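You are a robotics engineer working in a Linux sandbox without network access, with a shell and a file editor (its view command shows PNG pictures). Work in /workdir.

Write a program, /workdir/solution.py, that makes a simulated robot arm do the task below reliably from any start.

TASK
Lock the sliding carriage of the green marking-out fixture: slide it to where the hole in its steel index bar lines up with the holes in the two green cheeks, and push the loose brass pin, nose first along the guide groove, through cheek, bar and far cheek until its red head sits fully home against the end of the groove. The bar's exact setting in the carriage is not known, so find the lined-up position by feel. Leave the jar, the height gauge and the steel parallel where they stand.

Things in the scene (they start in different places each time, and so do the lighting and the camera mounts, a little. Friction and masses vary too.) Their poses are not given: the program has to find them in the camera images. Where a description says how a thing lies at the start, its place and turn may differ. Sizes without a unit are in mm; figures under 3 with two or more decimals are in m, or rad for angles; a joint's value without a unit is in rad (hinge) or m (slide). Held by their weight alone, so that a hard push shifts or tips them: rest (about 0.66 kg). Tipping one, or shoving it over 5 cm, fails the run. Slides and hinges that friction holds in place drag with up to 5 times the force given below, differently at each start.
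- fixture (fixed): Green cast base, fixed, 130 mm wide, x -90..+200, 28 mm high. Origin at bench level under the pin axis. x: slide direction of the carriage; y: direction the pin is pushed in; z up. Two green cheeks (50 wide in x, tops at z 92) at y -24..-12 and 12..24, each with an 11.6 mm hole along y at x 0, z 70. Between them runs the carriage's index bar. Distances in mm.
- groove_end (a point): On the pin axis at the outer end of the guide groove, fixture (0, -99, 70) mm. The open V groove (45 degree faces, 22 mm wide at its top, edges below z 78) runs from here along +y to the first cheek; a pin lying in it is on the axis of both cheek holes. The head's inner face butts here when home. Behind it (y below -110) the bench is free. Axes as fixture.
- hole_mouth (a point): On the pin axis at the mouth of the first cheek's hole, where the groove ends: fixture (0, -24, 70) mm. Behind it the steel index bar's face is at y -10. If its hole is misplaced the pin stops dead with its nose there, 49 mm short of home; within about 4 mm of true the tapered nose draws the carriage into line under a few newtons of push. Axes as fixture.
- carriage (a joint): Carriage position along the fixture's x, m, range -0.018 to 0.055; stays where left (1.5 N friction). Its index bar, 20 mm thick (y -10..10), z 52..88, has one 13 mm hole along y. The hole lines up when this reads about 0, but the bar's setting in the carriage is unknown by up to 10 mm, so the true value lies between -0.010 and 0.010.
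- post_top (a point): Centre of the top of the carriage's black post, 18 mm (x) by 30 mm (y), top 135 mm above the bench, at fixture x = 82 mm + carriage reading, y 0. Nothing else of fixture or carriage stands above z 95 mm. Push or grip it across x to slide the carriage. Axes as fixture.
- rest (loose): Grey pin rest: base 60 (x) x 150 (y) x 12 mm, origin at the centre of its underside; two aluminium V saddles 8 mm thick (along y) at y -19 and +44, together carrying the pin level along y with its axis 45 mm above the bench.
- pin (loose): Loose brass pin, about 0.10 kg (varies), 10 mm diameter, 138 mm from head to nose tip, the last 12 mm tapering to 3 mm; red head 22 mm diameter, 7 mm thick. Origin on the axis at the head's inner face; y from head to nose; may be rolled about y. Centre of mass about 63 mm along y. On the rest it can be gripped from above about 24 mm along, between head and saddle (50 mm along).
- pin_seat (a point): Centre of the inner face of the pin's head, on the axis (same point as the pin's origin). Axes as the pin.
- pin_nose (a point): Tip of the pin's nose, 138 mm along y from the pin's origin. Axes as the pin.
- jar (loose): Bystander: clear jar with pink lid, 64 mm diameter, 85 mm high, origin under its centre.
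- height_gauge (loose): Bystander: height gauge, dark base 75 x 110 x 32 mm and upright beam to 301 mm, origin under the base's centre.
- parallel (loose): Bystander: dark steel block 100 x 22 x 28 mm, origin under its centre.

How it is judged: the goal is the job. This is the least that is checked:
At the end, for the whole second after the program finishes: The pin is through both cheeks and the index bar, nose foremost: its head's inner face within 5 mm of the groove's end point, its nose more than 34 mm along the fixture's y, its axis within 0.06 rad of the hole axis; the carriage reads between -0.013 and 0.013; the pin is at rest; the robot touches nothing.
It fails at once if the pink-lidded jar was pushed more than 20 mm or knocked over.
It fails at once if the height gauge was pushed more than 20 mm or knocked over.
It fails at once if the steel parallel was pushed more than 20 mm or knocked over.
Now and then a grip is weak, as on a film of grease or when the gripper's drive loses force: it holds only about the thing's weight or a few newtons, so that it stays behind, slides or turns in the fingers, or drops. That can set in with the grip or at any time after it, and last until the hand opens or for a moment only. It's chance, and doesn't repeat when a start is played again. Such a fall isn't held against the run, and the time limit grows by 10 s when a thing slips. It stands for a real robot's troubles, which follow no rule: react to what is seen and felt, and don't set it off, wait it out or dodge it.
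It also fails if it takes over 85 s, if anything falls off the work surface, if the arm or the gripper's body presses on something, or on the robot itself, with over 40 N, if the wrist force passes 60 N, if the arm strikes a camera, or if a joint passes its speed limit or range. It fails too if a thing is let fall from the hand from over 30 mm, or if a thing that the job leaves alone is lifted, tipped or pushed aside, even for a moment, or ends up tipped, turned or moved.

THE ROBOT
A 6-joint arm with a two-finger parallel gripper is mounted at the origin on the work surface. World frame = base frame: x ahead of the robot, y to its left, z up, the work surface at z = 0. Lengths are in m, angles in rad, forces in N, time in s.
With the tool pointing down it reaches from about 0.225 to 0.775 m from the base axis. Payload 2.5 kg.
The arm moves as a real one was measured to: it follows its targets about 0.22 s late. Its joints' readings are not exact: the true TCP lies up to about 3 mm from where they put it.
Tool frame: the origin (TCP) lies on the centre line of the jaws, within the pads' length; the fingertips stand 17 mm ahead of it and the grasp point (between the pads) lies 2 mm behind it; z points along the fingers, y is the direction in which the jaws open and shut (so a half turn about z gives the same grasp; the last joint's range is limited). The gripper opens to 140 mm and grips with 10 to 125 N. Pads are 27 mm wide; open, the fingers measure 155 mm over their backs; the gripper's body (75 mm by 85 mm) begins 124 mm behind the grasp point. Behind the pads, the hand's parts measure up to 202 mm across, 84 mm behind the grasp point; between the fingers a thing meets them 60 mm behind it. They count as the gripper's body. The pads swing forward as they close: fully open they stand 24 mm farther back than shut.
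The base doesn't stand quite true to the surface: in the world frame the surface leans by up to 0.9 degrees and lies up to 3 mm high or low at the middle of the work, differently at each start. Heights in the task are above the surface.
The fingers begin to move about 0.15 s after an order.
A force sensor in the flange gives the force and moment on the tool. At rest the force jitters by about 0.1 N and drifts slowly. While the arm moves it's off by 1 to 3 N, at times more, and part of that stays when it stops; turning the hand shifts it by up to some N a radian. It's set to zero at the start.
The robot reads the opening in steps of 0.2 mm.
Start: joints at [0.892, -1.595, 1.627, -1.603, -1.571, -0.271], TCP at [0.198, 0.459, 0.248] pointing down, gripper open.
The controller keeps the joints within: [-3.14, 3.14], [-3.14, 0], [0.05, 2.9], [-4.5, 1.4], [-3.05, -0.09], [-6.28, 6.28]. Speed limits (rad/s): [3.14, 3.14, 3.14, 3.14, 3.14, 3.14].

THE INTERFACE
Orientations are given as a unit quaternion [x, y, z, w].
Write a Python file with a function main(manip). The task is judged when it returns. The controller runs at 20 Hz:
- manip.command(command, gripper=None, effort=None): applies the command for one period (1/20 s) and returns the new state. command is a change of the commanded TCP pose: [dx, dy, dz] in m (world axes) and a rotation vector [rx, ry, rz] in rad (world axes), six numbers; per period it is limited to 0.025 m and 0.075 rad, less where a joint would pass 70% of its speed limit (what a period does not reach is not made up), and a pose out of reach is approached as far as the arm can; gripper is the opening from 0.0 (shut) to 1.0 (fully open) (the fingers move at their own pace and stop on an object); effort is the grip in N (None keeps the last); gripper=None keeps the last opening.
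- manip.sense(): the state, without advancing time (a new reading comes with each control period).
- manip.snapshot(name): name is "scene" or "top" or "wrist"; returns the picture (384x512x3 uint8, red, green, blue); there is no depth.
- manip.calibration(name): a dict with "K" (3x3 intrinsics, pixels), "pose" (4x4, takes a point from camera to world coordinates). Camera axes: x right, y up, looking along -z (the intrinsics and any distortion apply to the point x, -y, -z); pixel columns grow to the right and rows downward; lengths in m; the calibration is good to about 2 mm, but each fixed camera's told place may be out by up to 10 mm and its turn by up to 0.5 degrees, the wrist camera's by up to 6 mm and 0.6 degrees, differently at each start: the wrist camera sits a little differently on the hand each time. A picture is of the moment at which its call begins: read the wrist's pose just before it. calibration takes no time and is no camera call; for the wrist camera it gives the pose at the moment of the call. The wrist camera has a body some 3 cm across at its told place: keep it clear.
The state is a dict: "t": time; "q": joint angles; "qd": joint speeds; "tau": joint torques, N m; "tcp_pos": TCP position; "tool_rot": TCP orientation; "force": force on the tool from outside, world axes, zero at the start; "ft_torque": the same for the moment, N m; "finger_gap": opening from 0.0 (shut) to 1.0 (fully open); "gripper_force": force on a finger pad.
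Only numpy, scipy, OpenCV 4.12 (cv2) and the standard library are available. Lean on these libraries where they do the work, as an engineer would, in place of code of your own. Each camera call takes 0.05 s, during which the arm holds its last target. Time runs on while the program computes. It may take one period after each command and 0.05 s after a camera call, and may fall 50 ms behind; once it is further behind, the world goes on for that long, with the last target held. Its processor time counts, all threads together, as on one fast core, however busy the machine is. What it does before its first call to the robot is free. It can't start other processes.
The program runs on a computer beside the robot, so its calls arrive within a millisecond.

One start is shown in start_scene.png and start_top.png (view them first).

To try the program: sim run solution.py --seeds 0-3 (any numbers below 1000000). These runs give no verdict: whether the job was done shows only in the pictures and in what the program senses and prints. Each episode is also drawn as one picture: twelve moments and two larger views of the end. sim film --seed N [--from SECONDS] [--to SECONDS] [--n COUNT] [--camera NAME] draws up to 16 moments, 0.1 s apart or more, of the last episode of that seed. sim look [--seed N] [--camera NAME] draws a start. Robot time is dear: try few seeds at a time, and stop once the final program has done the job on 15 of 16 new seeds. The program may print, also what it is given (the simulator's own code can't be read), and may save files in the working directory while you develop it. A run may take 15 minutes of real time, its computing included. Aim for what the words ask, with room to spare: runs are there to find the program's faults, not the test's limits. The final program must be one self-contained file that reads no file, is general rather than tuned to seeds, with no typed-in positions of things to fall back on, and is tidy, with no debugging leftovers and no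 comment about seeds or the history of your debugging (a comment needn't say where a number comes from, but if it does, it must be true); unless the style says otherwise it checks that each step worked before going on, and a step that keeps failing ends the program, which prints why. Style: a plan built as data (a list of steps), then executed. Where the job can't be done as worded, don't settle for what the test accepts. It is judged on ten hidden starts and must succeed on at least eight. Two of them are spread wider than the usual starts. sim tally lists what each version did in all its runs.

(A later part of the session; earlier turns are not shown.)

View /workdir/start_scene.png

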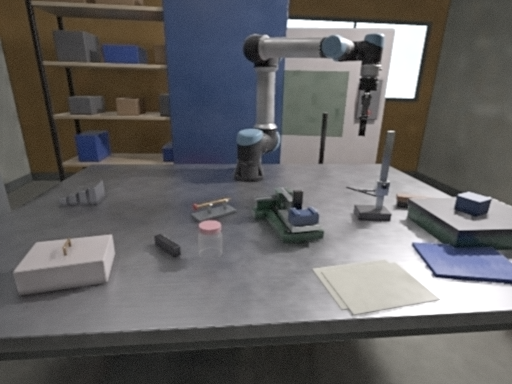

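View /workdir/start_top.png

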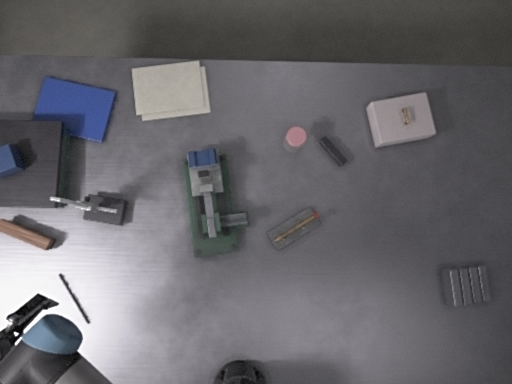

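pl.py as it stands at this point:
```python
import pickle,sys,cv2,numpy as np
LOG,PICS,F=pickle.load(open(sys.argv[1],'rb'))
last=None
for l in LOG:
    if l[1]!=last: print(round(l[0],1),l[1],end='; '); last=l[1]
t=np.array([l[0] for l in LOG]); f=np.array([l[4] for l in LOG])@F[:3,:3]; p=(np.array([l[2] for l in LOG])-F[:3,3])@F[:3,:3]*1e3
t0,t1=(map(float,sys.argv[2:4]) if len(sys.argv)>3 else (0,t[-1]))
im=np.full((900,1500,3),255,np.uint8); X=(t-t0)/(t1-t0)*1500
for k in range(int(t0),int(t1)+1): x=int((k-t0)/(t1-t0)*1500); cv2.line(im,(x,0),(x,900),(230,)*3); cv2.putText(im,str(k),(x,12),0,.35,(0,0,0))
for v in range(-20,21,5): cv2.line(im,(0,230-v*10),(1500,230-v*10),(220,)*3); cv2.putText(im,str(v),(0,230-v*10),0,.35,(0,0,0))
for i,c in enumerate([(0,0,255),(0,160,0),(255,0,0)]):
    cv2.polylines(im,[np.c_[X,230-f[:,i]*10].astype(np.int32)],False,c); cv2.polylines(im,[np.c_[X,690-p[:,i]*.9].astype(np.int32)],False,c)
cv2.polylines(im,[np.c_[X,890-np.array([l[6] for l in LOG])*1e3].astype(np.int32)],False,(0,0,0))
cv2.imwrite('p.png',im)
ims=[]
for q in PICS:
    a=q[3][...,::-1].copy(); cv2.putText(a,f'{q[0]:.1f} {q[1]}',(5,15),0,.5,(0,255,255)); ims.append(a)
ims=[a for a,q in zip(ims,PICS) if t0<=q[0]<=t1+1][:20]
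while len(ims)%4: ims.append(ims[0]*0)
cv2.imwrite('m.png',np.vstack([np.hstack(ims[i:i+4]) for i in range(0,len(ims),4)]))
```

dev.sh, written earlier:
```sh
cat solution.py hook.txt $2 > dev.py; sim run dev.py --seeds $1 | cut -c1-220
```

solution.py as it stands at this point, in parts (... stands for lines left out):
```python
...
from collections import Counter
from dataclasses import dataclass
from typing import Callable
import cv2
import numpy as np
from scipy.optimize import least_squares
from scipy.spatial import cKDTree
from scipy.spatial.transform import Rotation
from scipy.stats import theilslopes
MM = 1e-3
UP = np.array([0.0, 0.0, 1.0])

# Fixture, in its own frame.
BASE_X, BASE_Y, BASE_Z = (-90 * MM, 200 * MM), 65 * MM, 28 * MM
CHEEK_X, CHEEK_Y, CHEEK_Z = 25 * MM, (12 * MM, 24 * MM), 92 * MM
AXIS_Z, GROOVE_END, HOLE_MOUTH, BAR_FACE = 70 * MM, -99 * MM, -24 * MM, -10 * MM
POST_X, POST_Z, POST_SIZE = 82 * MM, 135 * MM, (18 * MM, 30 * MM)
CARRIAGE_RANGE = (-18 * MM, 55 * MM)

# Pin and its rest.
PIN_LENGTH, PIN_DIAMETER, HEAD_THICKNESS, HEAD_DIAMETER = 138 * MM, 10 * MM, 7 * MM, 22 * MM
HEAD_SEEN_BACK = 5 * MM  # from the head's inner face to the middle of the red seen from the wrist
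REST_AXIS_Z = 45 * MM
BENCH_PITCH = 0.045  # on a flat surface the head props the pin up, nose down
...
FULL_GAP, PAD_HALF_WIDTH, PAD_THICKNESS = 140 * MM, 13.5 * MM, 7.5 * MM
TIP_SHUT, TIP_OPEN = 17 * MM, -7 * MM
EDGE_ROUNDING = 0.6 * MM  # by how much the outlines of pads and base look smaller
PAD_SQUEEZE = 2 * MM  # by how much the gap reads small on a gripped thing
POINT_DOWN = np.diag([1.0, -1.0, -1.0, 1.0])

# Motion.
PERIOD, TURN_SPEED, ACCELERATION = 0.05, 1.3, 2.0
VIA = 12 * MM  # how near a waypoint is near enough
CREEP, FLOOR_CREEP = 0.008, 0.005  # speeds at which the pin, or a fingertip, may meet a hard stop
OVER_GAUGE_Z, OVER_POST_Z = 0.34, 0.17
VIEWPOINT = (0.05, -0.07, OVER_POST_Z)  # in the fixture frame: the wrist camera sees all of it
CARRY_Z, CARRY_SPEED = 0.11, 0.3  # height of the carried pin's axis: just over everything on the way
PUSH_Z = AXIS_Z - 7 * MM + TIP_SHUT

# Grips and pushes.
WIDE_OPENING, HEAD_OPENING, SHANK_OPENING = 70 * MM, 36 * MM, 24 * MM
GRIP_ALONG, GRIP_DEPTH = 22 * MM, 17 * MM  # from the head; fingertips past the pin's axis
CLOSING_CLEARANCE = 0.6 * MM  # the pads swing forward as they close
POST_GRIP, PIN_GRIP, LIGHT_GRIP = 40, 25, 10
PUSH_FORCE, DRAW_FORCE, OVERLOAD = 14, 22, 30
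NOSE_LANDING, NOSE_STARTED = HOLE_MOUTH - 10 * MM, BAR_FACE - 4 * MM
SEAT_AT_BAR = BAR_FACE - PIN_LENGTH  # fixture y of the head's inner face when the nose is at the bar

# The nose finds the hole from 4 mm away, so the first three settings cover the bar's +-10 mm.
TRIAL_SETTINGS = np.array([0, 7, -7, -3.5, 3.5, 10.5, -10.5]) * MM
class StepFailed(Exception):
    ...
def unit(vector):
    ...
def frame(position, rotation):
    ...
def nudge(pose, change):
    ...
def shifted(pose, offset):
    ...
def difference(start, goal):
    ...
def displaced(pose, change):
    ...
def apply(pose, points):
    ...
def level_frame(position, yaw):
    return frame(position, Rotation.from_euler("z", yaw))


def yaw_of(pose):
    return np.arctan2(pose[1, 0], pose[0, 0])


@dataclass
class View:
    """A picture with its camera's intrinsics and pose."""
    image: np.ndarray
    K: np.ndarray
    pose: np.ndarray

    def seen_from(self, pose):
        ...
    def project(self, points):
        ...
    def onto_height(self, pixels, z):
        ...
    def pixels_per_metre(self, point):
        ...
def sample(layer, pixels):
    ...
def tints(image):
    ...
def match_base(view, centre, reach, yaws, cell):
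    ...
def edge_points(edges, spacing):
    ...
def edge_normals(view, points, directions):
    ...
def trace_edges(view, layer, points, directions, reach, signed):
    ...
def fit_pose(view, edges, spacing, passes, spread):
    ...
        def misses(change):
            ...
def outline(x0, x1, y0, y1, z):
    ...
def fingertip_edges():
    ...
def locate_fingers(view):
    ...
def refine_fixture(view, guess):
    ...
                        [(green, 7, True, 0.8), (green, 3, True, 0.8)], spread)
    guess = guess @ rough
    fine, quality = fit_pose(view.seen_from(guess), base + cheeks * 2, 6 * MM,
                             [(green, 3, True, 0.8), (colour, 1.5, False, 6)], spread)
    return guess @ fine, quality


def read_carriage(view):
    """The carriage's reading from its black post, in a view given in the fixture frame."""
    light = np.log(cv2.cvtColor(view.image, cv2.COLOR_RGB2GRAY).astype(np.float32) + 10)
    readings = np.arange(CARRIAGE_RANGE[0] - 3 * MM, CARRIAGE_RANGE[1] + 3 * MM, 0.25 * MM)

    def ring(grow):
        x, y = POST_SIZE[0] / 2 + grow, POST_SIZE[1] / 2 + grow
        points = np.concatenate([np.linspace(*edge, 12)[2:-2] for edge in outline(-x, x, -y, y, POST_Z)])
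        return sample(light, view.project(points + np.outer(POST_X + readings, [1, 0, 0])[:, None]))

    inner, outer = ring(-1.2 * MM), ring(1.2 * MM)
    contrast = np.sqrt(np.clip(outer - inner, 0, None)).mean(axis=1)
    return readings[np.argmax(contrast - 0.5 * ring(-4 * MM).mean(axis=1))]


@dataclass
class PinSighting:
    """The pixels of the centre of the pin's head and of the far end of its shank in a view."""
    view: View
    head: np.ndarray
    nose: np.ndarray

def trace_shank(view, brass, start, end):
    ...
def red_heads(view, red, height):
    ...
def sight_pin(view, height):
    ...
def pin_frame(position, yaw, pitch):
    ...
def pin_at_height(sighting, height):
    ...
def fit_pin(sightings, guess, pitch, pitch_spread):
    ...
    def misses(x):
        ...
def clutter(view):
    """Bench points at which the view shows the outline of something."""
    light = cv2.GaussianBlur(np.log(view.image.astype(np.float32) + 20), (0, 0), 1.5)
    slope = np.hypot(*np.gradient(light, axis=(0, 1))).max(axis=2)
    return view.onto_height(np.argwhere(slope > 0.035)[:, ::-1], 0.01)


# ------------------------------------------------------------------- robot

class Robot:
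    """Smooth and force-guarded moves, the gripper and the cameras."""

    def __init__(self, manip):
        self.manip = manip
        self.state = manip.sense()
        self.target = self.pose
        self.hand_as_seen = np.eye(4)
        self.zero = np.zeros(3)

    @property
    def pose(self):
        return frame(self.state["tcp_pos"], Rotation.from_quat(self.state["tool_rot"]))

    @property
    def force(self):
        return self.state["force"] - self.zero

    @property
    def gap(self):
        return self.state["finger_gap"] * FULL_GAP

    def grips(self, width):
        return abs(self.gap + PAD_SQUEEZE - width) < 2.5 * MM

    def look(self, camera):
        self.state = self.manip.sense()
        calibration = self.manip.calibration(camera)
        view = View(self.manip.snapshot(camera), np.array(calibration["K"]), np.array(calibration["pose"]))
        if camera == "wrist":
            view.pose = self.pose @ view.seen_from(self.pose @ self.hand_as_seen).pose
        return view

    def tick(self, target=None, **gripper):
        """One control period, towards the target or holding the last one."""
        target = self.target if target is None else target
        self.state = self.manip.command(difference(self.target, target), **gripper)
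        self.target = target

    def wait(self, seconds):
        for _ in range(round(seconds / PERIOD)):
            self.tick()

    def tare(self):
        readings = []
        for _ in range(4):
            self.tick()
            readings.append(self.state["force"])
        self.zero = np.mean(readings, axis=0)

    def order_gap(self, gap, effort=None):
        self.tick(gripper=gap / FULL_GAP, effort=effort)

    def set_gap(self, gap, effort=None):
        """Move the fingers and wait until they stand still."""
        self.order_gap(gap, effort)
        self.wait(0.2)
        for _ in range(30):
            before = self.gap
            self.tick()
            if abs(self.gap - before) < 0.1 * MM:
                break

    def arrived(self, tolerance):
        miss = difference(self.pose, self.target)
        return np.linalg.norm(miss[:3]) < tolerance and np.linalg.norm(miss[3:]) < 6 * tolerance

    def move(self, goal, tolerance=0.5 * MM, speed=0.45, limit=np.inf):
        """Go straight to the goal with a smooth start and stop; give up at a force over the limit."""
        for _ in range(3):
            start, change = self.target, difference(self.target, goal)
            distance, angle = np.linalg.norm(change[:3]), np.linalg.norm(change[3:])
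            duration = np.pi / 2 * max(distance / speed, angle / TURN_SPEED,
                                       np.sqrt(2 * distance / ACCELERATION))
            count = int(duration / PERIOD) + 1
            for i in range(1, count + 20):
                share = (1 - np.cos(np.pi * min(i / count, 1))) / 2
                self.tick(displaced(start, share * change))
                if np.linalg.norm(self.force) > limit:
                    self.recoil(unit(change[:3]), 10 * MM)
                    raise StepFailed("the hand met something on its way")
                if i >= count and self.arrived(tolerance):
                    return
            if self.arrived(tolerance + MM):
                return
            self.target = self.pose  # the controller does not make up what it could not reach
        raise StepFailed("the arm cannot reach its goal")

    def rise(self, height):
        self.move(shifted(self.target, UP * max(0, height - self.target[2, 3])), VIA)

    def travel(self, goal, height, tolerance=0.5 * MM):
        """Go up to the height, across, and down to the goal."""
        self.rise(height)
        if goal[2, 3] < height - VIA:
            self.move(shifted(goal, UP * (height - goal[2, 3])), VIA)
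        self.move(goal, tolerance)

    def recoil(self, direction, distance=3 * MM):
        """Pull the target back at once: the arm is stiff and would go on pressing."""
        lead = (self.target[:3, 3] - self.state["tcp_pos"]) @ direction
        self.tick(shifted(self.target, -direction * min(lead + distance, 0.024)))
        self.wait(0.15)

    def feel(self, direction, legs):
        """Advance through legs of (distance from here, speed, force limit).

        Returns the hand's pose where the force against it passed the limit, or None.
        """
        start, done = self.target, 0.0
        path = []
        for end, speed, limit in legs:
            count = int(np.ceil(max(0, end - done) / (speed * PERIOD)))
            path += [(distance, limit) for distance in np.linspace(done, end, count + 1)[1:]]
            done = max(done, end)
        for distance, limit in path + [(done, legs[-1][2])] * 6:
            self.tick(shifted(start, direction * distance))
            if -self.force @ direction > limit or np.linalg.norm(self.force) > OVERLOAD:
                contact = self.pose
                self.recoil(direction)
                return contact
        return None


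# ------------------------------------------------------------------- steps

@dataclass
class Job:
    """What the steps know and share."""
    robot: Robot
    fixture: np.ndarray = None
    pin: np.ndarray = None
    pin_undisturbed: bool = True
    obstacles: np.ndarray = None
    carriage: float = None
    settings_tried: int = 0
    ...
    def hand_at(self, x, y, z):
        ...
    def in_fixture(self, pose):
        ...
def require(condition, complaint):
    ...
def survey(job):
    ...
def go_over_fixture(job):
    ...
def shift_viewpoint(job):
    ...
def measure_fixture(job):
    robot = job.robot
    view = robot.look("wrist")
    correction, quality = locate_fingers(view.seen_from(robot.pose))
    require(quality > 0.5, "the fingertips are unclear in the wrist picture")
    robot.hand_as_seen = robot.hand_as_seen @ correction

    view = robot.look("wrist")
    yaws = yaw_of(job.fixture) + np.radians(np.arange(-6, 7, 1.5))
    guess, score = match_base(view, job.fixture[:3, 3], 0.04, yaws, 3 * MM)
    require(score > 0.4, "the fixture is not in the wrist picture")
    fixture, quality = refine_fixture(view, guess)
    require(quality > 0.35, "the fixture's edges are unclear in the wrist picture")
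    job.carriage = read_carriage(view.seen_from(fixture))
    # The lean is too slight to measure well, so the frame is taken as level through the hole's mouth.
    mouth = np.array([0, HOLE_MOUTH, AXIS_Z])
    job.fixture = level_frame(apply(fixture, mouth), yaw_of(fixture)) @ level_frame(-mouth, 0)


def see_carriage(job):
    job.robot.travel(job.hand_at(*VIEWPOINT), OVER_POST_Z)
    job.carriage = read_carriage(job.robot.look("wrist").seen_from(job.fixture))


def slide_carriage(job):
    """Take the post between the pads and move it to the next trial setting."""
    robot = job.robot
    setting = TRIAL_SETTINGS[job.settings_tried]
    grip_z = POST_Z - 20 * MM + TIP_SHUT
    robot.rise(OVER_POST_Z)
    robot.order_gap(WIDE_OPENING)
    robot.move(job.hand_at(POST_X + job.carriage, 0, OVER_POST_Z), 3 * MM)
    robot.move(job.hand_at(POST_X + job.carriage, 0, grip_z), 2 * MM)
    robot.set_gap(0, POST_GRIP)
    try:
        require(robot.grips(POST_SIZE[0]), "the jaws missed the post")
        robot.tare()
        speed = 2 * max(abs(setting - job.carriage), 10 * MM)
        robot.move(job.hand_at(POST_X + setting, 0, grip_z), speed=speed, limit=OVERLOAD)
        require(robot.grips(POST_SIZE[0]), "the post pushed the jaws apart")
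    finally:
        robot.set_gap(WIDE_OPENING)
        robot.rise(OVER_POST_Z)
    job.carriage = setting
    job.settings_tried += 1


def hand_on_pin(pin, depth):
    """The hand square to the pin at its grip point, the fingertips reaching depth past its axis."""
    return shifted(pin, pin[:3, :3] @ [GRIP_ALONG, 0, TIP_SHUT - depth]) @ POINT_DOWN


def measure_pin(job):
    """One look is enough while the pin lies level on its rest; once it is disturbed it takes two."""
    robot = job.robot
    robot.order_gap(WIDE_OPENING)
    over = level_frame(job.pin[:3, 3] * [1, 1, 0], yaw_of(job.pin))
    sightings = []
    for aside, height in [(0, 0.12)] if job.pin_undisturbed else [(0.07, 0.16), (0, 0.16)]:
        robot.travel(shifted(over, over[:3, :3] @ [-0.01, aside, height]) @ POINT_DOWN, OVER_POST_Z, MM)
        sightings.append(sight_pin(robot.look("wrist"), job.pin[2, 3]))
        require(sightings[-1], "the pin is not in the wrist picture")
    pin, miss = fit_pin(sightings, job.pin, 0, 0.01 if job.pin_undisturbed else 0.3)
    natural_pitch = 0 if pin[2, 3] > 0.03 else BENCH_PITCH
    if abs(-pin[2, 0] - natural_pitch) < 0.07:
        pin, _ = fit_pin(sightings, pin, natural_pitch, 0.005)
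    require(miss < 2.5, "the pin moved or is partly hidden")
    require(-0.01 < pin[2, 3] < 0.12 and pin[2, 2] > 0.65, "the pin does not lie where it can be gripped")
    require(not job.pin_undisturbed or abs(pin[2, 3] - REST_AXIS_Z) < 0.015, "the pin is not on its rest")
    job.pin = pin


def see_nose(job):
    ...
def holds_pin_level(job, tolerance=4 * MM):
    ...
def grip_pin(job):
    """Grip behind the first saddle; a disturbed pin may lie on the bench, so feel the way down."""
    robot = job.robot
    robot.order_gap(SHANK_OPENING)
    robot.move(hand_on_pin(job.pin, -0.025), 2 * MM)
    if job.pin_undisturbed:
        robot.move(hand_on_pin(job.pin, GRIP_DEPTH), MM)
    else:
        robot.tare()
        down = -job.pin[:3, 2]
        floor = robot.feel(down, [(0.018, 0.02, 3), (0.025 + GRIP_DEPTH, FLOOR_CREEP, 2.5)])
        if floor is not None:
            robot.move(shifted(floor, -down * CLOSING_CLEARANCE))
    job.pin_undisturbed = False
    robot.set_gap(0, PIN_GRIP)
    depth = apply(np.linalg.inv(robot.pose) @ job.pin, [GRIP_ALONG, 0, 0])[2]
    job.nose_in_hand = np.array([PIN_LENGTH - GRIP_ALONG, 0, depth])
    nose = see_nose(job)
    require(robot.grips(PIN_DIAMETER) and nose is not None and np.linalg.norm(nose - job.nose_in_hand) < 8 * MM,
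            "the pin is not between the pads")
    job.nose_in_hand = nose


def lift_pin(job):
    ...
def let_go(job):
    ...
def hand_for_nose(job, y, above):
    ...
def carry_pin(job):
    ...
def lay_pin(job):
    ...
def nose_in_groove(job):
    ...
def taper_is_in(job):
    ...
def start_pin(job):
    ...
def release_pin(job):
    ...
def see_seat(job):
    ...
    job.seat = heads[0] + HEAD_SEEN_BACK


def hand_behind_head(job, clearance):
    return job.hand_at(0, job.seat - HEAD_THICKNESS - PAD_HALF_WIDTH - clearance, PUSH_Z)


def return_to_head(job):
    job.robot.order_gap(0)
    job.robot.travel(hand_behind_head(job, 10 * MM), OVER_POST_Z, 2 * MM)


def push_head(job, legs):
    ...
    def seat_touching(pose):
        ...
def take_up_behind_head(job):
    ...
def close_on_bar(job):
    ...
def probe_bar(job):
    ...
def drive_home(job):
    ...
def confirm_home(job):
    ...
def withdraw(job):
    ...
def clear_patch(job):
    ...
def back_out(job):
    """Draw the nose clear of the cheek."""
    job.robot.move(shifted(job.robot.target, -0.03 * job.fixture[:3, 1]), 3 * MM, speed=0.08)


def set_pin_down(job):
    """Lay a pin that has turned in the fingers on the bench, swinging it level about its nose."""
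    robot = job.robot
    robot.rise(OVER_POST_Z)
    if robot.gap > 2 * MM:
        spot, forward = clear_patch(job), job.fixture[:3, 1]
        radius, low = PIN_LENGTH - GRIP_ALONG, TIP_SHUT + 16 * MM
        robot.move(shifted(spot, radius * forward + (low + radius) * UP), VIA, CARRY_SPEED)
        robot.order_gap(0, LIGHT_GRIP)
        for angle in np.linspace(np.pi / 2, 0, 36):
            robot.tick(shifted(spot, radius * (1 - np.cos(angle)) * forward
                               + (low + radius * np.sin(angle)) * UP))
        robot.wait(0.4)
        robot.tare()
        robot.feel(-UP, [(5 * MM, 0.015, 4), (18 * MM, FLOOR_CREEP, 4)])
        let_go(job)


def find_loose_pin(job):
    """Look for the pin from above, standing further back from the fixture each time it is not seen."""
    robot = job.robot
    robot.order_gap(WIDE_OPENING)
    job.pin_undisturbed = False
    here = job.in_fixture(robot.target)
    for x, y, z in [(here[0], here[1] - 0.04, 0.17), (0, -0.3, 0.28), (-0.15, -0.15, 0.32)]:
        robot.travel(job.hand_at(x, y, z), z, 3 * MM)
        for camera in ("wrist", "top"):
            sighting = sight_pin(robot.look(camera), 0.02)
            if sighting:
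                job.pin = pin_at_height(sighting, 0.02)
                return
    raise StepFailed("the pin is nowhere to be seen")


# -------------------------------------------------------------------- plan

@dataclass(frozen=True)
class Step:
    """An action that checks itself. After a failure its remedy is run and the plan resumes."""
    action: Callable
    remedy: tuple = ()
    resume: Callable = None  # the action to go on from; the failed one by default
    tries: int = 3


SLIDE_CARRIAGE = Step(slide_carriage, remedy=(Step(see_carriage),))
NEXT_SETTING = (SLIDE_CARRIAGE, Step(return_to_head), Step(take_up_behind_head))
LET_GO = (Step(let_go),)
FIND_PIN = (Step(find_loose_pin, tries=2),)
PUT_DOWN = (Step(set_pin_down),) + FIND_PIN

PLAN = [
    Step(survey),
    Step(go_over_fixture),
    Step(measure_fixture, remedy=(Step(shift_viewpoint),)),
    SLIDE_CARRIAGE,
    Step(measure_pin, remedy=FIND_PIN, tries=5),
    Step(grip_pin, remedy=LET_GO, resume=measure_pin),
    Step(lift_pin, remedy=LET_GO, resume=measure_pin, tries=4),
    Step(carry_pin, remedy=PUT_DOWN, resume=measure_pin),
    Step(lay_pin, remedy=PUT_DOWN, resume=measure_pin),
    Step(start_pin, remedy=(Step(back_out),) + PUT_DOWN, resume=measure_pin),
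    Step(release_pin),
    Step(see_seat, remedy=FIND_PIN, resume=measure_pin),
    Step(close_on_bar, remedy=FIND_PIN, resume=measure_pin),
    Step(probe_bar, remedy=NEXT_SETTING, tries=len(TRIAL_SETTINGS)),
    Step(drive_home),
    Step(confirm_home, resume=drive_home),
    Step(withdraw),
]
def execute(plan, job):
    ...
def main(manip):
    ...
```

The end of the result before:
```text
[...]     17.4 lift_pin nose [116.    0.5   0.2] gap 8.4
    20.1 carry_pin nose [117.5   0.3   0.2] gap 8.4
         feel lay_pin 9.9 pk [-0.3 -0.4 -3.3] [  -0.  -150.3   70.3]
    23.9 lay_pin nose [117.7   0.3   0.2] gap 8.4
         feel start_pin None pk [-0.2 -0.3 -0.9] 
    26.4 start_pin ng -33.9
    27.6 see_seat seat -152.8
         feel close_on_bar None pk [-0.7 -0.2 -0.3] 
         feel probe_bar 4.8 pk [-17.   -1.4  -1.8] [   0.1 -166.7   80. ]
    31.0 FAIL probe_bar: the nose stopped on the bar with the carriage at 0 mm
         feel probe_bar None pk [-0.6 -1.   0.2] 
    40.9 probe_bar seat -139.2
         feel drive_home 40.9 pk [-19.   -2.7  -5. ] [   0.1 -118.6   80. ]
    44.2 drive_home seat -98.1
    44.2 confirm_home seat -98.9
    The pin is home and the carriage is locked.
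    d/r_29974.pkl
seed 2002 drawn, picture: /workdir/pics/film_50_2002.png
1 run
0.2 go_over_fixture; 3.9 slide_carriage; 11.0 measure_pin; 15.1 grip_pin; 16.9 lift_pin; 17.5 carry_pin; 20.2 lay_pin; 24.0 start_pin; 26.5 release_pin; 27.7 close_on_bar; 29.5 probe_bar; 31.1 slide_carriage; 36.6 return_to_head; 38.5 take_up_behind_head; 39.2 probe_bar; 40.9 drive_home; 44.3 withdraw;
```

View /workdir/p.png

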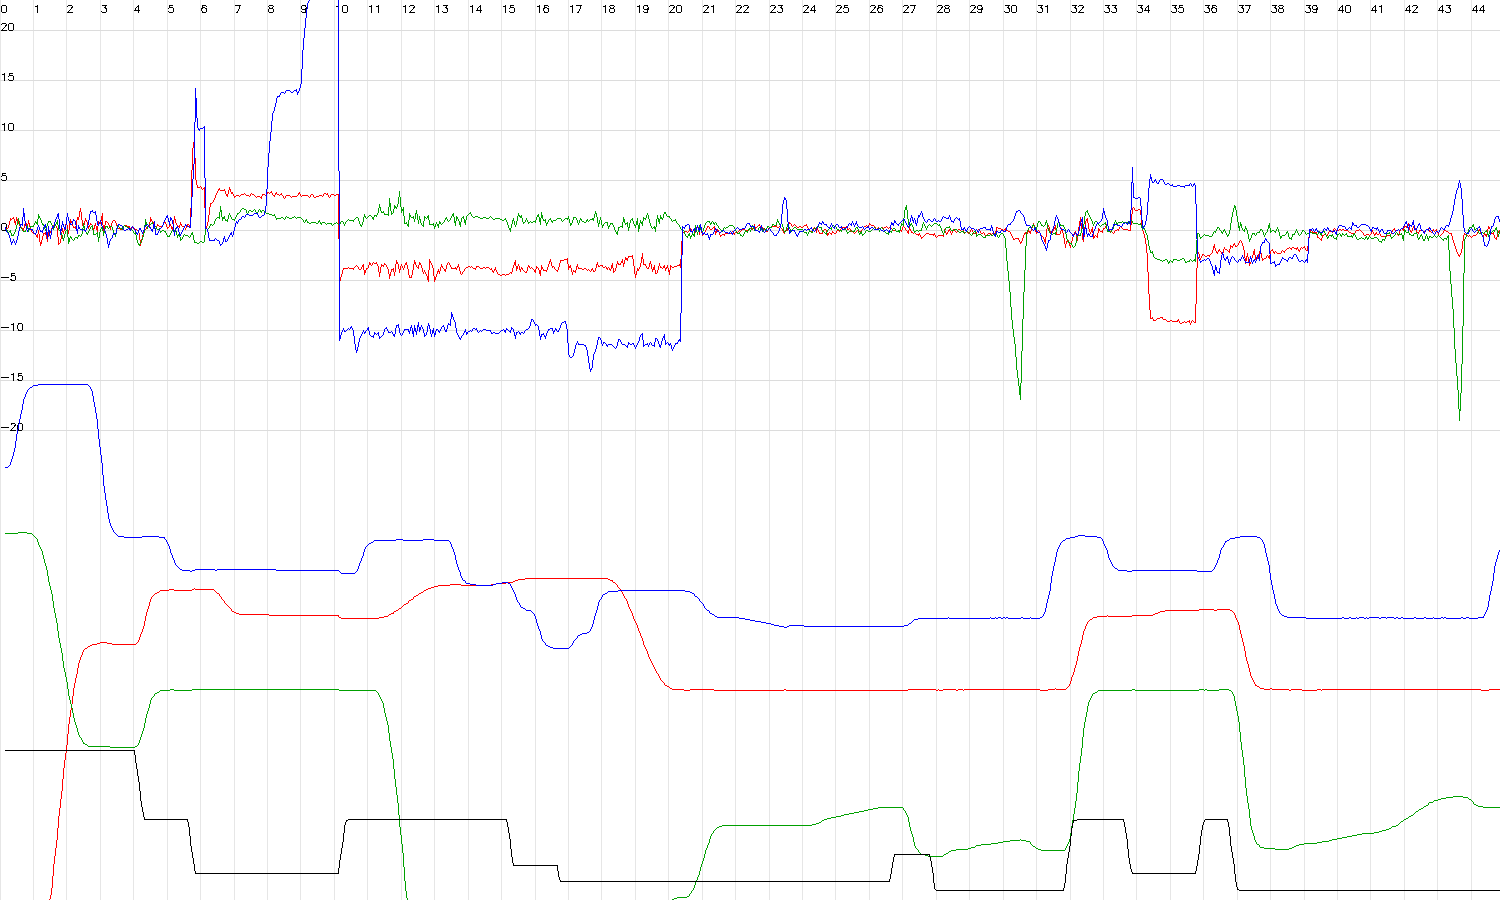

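```bash
cd /workdir; python3 - <<'E'
s=open('solution.py').read()
def rep(a,b):
    global s
    assert s.count(a)==1,(a,s.count(a)); s=s.replace(a,b)
def between(a,b,new):
    global s
    i=s.index(a); j=s.index(b,i); s=s[:i]+new+s[j:]
between("    def move(self","    def rise",'''    def glide(self, goal, speed, limit=np.inf, hold=0.0):
        """Lead the target straight to the goal, starting and stopping smoothly, and hold it there."""
        start, change = self.target, difference(self.target, goal)
        distance, angle = np.linalg.norm(change[:3]), np.linalg.norm(change[3:])
        duration = np.pi / 2 * max(distance / speed, angle / TURN_SPEED, np.sqrt(2 * distance / ACCELERATION))
        count = int(duration / PERIOD) + 1
        for i in range(1, count + round(hold / PERIOD) + 1):
            self.tick(displaced(start, change * (1 - np.cos(np.pi * min(i / count, 1))) / 2))
            if np.linalg.norm(self.force) > limit:
                self.recoil(unit(change[:3]), 10 * MM)
                raise StepFailed("the hand met something on its way")

    def press_to(self, goal, speed, limit):
        """A move that may meet resistance, under which the arm flexes and stops a little short."""
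        self.tare()
        self.glide(goal, speed, limit, hold=SETTLING_TIME)

    def move(self, goal, tolerance=0.5 * MM, speed=0.45):
        """A move through free space, which ends when the hand has arrived."""
        for _ in range(3):
            self.glide(goal, speed)
            for _ in range(20):
                if self.arrived(tolerance):
                    return
                self.tick()
            if self.arrived(tolerance + MM):
                return
            self.target = self.pose  # the controller does not make up what it could not reach
        raise StepFailed("the arm cannot reach its goal")

''')
rep("PERIOD, TURN_SPEED, ACCELERATION = 0.05, 1.3, 2.0","PERIOD, SETTLING_TIME = 0.05, 0.45\nTURN_SPEED, ACCELERATION = 1.3, 2.0")
between("        robot.tare()\n        speed = 2","        require(robot.grips(POST_SIZE[0]), \"the post pushed",'''        speed = 2 * max(abs(setting - job.carriage), 10 * MM)
        robot.press_to(job.hand_at(POST_X + setting, 0, grip_z), speed, OVERLOAD)
        flex = POST_X + setting - job.in_fixture(robot.pose)[0]
        require(abs(flex) < 5 * MM, "the carriage does not follow")
        robot.glide(job.hand_at(POST_X + setting + flex, 0, grip_z), speed, OVERLOAD, hold=0.25)
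''')
rep('''    robot.tare()
    robot.move(hand_for_nose(job, NOSE_LANDING, 10 * MM), speed=0.15, limit=12)
''','''    robot.press_to(hand_for_nose(job, NOSE_LANDING, 10 * MM), speed=0.15, limit=12)
''')
rep("POST_GRIP, PIN_GRIP, LIGHT_GRIP = 40, 25, 10","POST_GRIP, PIN_GRIP, LIGHT_GRIP = 30, 25, 10")
rep("    job.robot.move(shifted(job.robot.target, -0.03 * job.fixture[:3, 1]), 3 * MM, speed=0.08)","    job.robot.press_to(shifted(job.robot.target, -0.03 * job.fixture[:3, 1]), 0.08, OVERLOAD)")
rep("        robot.wait(0.4)\n","        robot.wait(SETTLING_TIME)\n")
open('solution.py','w').write(s)
E
cat > chk.txt <<'E'

def inject(n,job):
    if n in('return_to_head',) or (n=='measure_pin' and job.pin_undisturbed):
        c=job.carriage; see_carriage(job); print('  carriage set',c*1e3,'seen',round(job.carriage*1e3,1)); job.carriage=c
E
sh dev.sh 2002,2006 chk.txt | tee o.txt | grep -v -e feel -e nose.\\[;  python3 pl.py $(grep -o 'd/r_.*pkl' o.txt|head -1)
```

View /workdir/p.png

```text
seed 2002: ran (44.56 s, 0.06 s of it while the program computed)
  peaks (forces smoothed over 0.04 s; joint_speed as a share of its limit): {'wrist_N': 18.83, 'joint_speed': 0.34}
  printed:
    3.8 measure_fixture [489.9 222.3   0.7] yaw -11.5 c 29.0 cam [ 2.4 -1.9 -0. ]
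      carriage set 0.0 seen -2.0
    12.7 measure_pin [ 488.5 -386.5   46.3] yaw 68.0 pitch -0.0
    24.1 start_pin ng -34.0
    25.3 see_seat seat -152.9
    28.7 FAIL probe_bar: the nose stopped on the bar with the carriage at 0 mm
      carriage set 7.0 seen 2.0
    39.3 probe_bar seat -139.2
    42.6 drive_home seat -98.1
    42.6 confirm_home seat -98.9
    The pin is home and the carriage is locked.
    d/r_29974.pkl
seed 2006: ran (54.81 s, 0.06 s of it while the program computed)
  peaks (forces smoothed over 0.04 s; joint_speed as a share of its limit): {'wrist_N': 17.24, 'joint_speed': 0.38}
  printed:
    4.0 measure_fixture [499.7 132.6  -6.5] yaw -4.5 c 29.5 cam [-2.4 -4.  -1.1]
      carriage set 0.0 seen 0.3
    12.6 measure_pin [ 463.  -324.5   40.6] yaw 100.3 pitch -0.0
    23.1 start_pin ng -32.8
    24.3 see_seat seat -154.3
    27.8 FAIL probe_bar: the nose stopped on the bar with the carriage at 0 mm
      carriage set 7.0 seen 7.0
    38.4 FAIL probe_bar: the nose stopped on the bar with the carriage at 7 mm
      carriage set -7.0 seen -7.0
    49.5 probe_bar seat -139.2
    52.8 drive_home seat -98.1
    52.8 confirm_home seat -99.3
    The pin is home and the carriage is locked.
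    d/r_96771.pkl
seed 2002 drawn, picture: /workdir/pics/film_52_2002.png
seed 2006 drawn, picture: /workdir/pics/film_52_2006.png
2 run
0.2 go_over_fixture; 3.9 slide_carriage; 8.7 measure_pin; 12.8 grip_pin; 14.6 lift_pin; 15.2 carry_pin; 17.9 lay_pin; 21.7 start_pin; 24.2 release_pin; 25.4 close_on_bar; 27.2 probe_bar; 28.7 slide_carriage; 34.1 return_to_head; 36.9 take_up_behind_head; 37.6 probe_bar; 39.3 drive_home; 42.7 withdraw;
```

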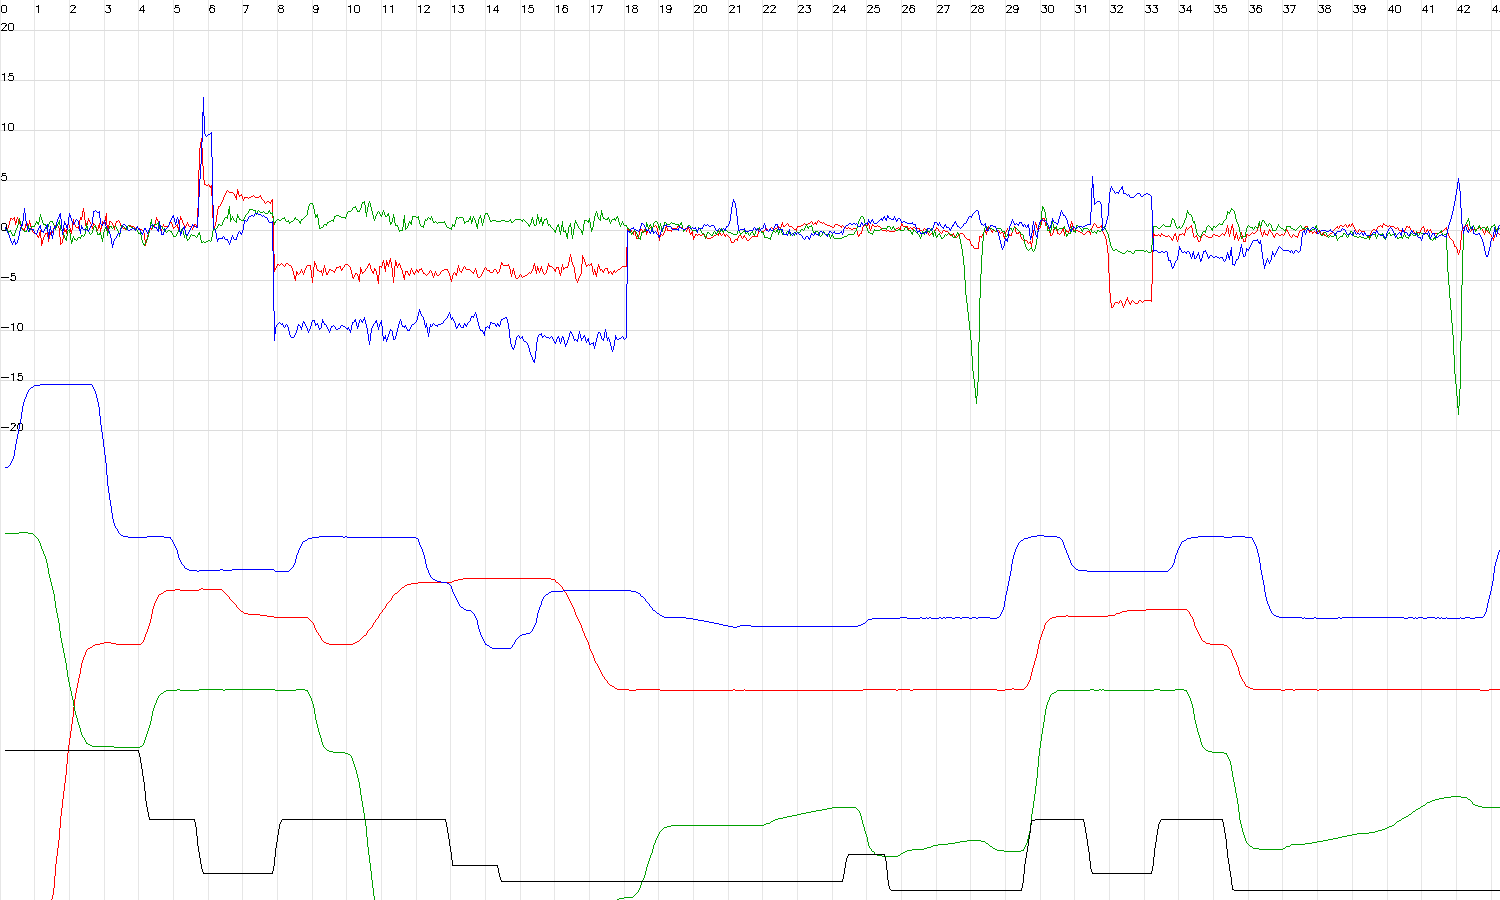

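```bash
cd /workdir; python3 - <<'E'
import pickle,numpy as np
from solution import *
L,P,F=pickle.load(open('d/r_29974.pkl','rb')); o=[]
for p,c in zip([P[2],P[3],[p for p in P if p[1]=='return_to_head'][0]],(.029,0,.007)):
    v=View(*p[3:6]).seen_from(F); x,y=np.meshgrid(np.arange(30,170,.125)*MM,np.arange(22,-22,-.125)*MM)
    a=sample(v.image,v.project(np.dstack([x,y,x*0+.135])))[...,::-1].copy(); a=np.clip(255*(a/255.)**.55,0,255).astype(np.uint8)
    cv2.rectangle(a,(int((c*1e3+73-30)*8),56),(int((c*1e3+91-30)*8),296),(0,0,255)); o.append(a)
cv2.imwrite('m.png',np.vstack(o))
E
```

View /workdir/m.png

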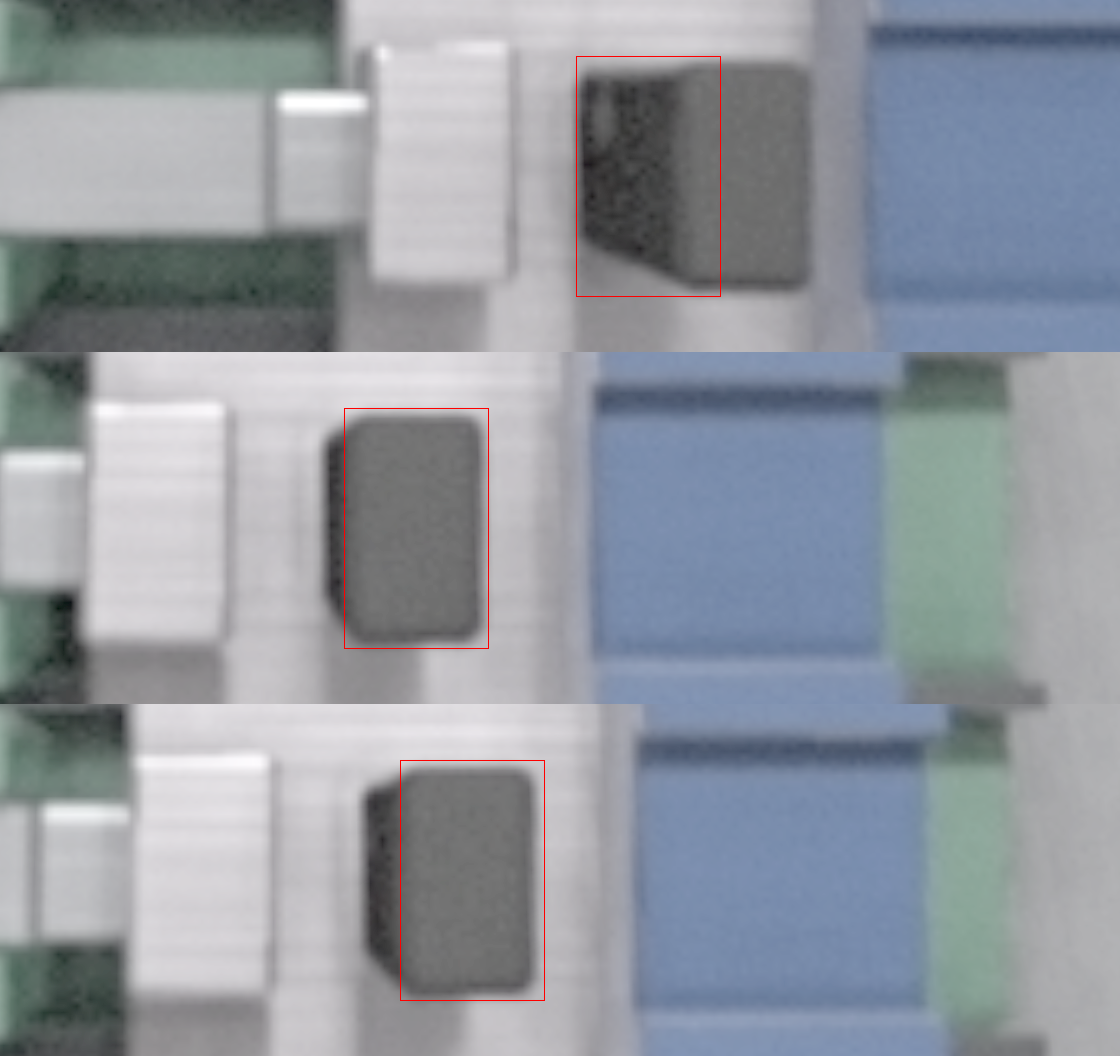

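```bash
cd /workdir; python3 - <<'E'
import pickle,glob,numpy as np,inspect
import solution as S
from solution import *
old=S.read_carriage
src=inspect.getsource(old).replace("outline(-x, x, -y, y, POST_Z)])","outline(-x, x, -y, y, POST_Z)[:3]])").replace("ring(-1.2 * MM), ring(1.2 * MM)","ring(-2 * MM), ring(MM)").replace("0.5 * ring(-4 * MM)","WW * ring(-4 * MM)").replace("return readings[np.argmax(","sc=(").replace("axis=1))]","axis=1)); b=sc.argmax(); return readings[b]*1e3, sc[b]-sc[abs(readings-readings[b])>.012].max()")
exec(src,S.__dict__)
for f in sorted(glob.glob('d/r_*')):
    L,P,F=pickle.load(open(f,'rb'))
    for p in [P[2]]+([P[3],[p for p in P if p[1]=='return_to_head'][0]] if '29974' in f or '96771' in f else []):
        v=View(*p[3:6]).seen_from(F); o=[]
        for w in (.5,.25): S.WW=w; o.append(np.round(S.read_carriage(v),2))
        print(f,round(old(v)*1e3,1),*o)
E
```

```text
d/r_257.pkl 40.5 [41.25  0.39] [41.25  0.36]
d/r_26629.pkl 45.8 [46.    0.49] [46.    0.44]
d/r_27692.pkl 38.3 [38.75  0.44] [38.75  0.41]
d/r_29386.pkl 22.3 [22.75  0.55] [22.75  0.46]
d/r_29974.pkl 29.3 [4.1e+01 3.0e-02] [41.    0.15]
d/r_29974.pkl -2.0 [0.25 0.81] [0.   0.73]
d/r_29974.pkl 2.0 [6.75 0.65] [6.75 0.64]
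d/r_339.pkl 30.3 [31.25  0.51] [31.25  0.44]
d/r_37949.pkl 42.0 [42.5   0.41] [42.5   0.36]
d/r_38634.pkl 24.5 [25.    0.55] [24.75  0.48]
d/r_48688.pkl 37.8 [38.5   0.04] [3.85e+01 3.00e-02]
d/r_52869.pkl 24.3 [25.   0.3] [25.    0.29]
d/r_61970.pkl 51.3 [52.    0.31] [52.    0.27]
d/r_71614.pkl 29.5 [26.    0.21] [26.25  0.2 ]
d/r_77679.pkl 22.8 [24.75  0.44] [23.75  0.4 ]
d/r_79703.pkl 38.5 [-17.75   0.23] [-18.     0.16]
d/r_92981.pkl 24.3 [24.    0.24] [24.    0.22]
d/r_96771.pkl 29.8 [36.5   0.05] [26.75  0.12]
d/r_96771.pkl 0.3 [0.25 0.35] [0.25 0.34]
d/r_96771.pkl 7.0 [7.5  0.26] [7.5  0.27]
d/r_98456.pkl 23.3 [23.75  0.62] [23.75  0.56]
```

```bash
cd /workdir; python3 - <<'E'
s=open('solution.py').read()
def rep(a,b):
    global s
    assert s.count(a)==1,(a,s.count(a)); s=s.replace(a,b)
def between(a,b,new):
    global s
    i=s.index(a); j=s.index(b,i); s=s[:i]+new+s[j:]
between("def read_carriage","@dataclass\nclass PinSighting","")
rep("    job.carriage = read_carriage(view.seen_from(fixture))\n","")
between("def see_carriage","def hand_on_pin",'''def slide_carriage(job):
    """Take the post between the pads and move it to the next trial setting.

    While the carriage's place is unknown, the open jaws span its whole range and centre it as they shut.
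    """
    robot = job.robot
    start, opening = (np.mean(CARRIAGE_RANGE), FULL_GAP) if job.carriage is None else (job.carriage, WIDE_OPENING)
    setting = TRIAL_SETTINGS[job.settings_tried]
    speed = 2 * max(abs(setting - start), 10 * MM)

    def hand_on_post(reading):
        return job.hand_at(POST_X + reading, 0, POST_Z - 20 * MM + TIP_SHUT)

    robot.order_gap(opening)
    robot.travel(hand_on_post(start), OVER_POST_Z, 2 * MM)
    job.carriage = None
    robot.set_gap(0, POST_GRIP)
    try:
        require(robot.grips(POST_THICKNESS), "the jaws missed the post")
        robot.press_to(hand_on_post(setting), speed, OVERLOAD)
        flex = POST_X + setting - job.in_fixture(robot.pose)[0]
        require(abs(flex) < 5 * MM, "the carriage does not follow")
        robot.glide(hand_on_post(setting + flex), speed, OVERLOAD, hold=0.25)
        require(robot.grips(POST_THICKNESS), "the post pushed the jaws apart")
    finally:
        robot.set_gap(WIDE_OPENING)
        robot.rise(OVER_POST_Z)
    job.carriage = setting
    job.settings_tried += 1


''')
rep("POST_X, POST_Z, POST_SIZE = 82 * MM, 135 * MM, (18 * MM, 30 * MM)","POST_X, POST_Z, POST_THICKNESS = 82 * MM, 135 * MM, 18 * MM")
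rep("SLIDE_CARRIAGE = Step(slide_carriage, remedy=(Step(see_carriage),))\n","")
s=s.replace("SLIDE_CARRIAGE","Step(slide_carriage)")
rep("    carriage: float = None\n","    carriage: float = None  # its reading, once the hand has set it\n")
open('solution.py','w').write(s)
h=open('hook.txt').read().replace(" c {job.carriage*1e3:.1f}",""); open('hook.txt','w').write(h)
E
sh dev.sh 6,2002 | tee o.txt | grep -v -e feel -e nose.\\[;  python3 pl.py $(grep -o 'd/r_.*pkl' o.txt|head -1) 3 10; cp p.png p1.png; python3 pl.py $(grep -o 'd/r_.*pkl' o.txt|tail -1) 3 10; python3 -c "
import cv2,numpy as np; cv2.imwrite('p.png',np.hstack([cv2.resize(cv2.imread(f),(900,900),interpolation=cv2.INTER_AREA) for f in('p1.png','p.png')]))"
```

View /workdir/p.png

```text
seed 6: ran (32.8 s, 0.05 s of it while the program computed)
  peaks (forces smoothed over 0.04 s; joint_speed as a share of its limit): {'wrist_N': 17.63, 'joint_speed': 0.39}
  printed:
    4.0 measure_fixture [502.  104.4  -0.6] yaw -4.2 cam [-0.9  2.2 -4.2]
    11.9 measure_pin [ 449.4 -383.9   45.3] yaw 86.4 pitch -0.0
    22.5 start_pin ng -32.9
    23.7 see_seat seat -154.6
    27.5 probe_bar seat -139.2
    30.8 drive_home seat -98.2
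    30.8 confirm_home seat -99.2
    The pin is home and the carriage is locked.
    d/r_61970.pkl
seed 2002: ran (42.66 s, 0.06 s of it while the program computed)
  peaks (forces smoothed over 0.04 s; joint_speed as a share of its limit): {'wrist_N': 18.83, 'joint_speed': 0.34}
  printed:
    3.8 measure_fixture [489.9 222.3   0.7] yaw -11.5 cam [ 2.4 -1.9 -0. ]
    11.9 measure_pin [ 488.5 -386.5   46.3] yaw 68.0 pitch -0.0
    23.3 start_pin ng -34.0
    24.5 see_seat seat -152.9
    27.9 FAIL probe_bar: the nose stopped on the bar with the carriage at 0 mm
    37.4 probe_bar seat -139.2
    40.7 drive_home seat -98.1
    40.7 confirm_home seat -98.9
    The pin is home and the carriage is locked.
    d/r_29974.pkl
seed 6 drawn, picture: /workdir/pics/film_54_6.png
seed 2002 drawn, picture: /workdir/pics/film_54_2002.png
2 run
0.1 go_over_fixture; 4.2 slide_carriage; 9.2 measure_pin; 12.0 grip_pin; 13.8 lift_pin; 14.4 carry_pin; 16.5 lay_pin; 20.1 start_pin; 22.6 release_pin; 23.8 close_on_bar; 25.7 probe_bar; 27.6 drive_home; 30.9 withdraw; 0.2 go_over_fixture; 3.9 slide_carriage; 8.8 measure_pin; 12.0 grip_pin; 13.8 lift_pin; 14.4 carry_pin; 17.1 lay_pin; 20.9 start_pin; 23.4 release_pin; 24.6 close_on_bar; 26.4 probe_bar; 27.9 slide_carriage; 33.1 return_to_head; 35.0 take_up_behind_head; 35.7 probe_bar; 37.4 drive_home; 40.8 withdraw;
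```

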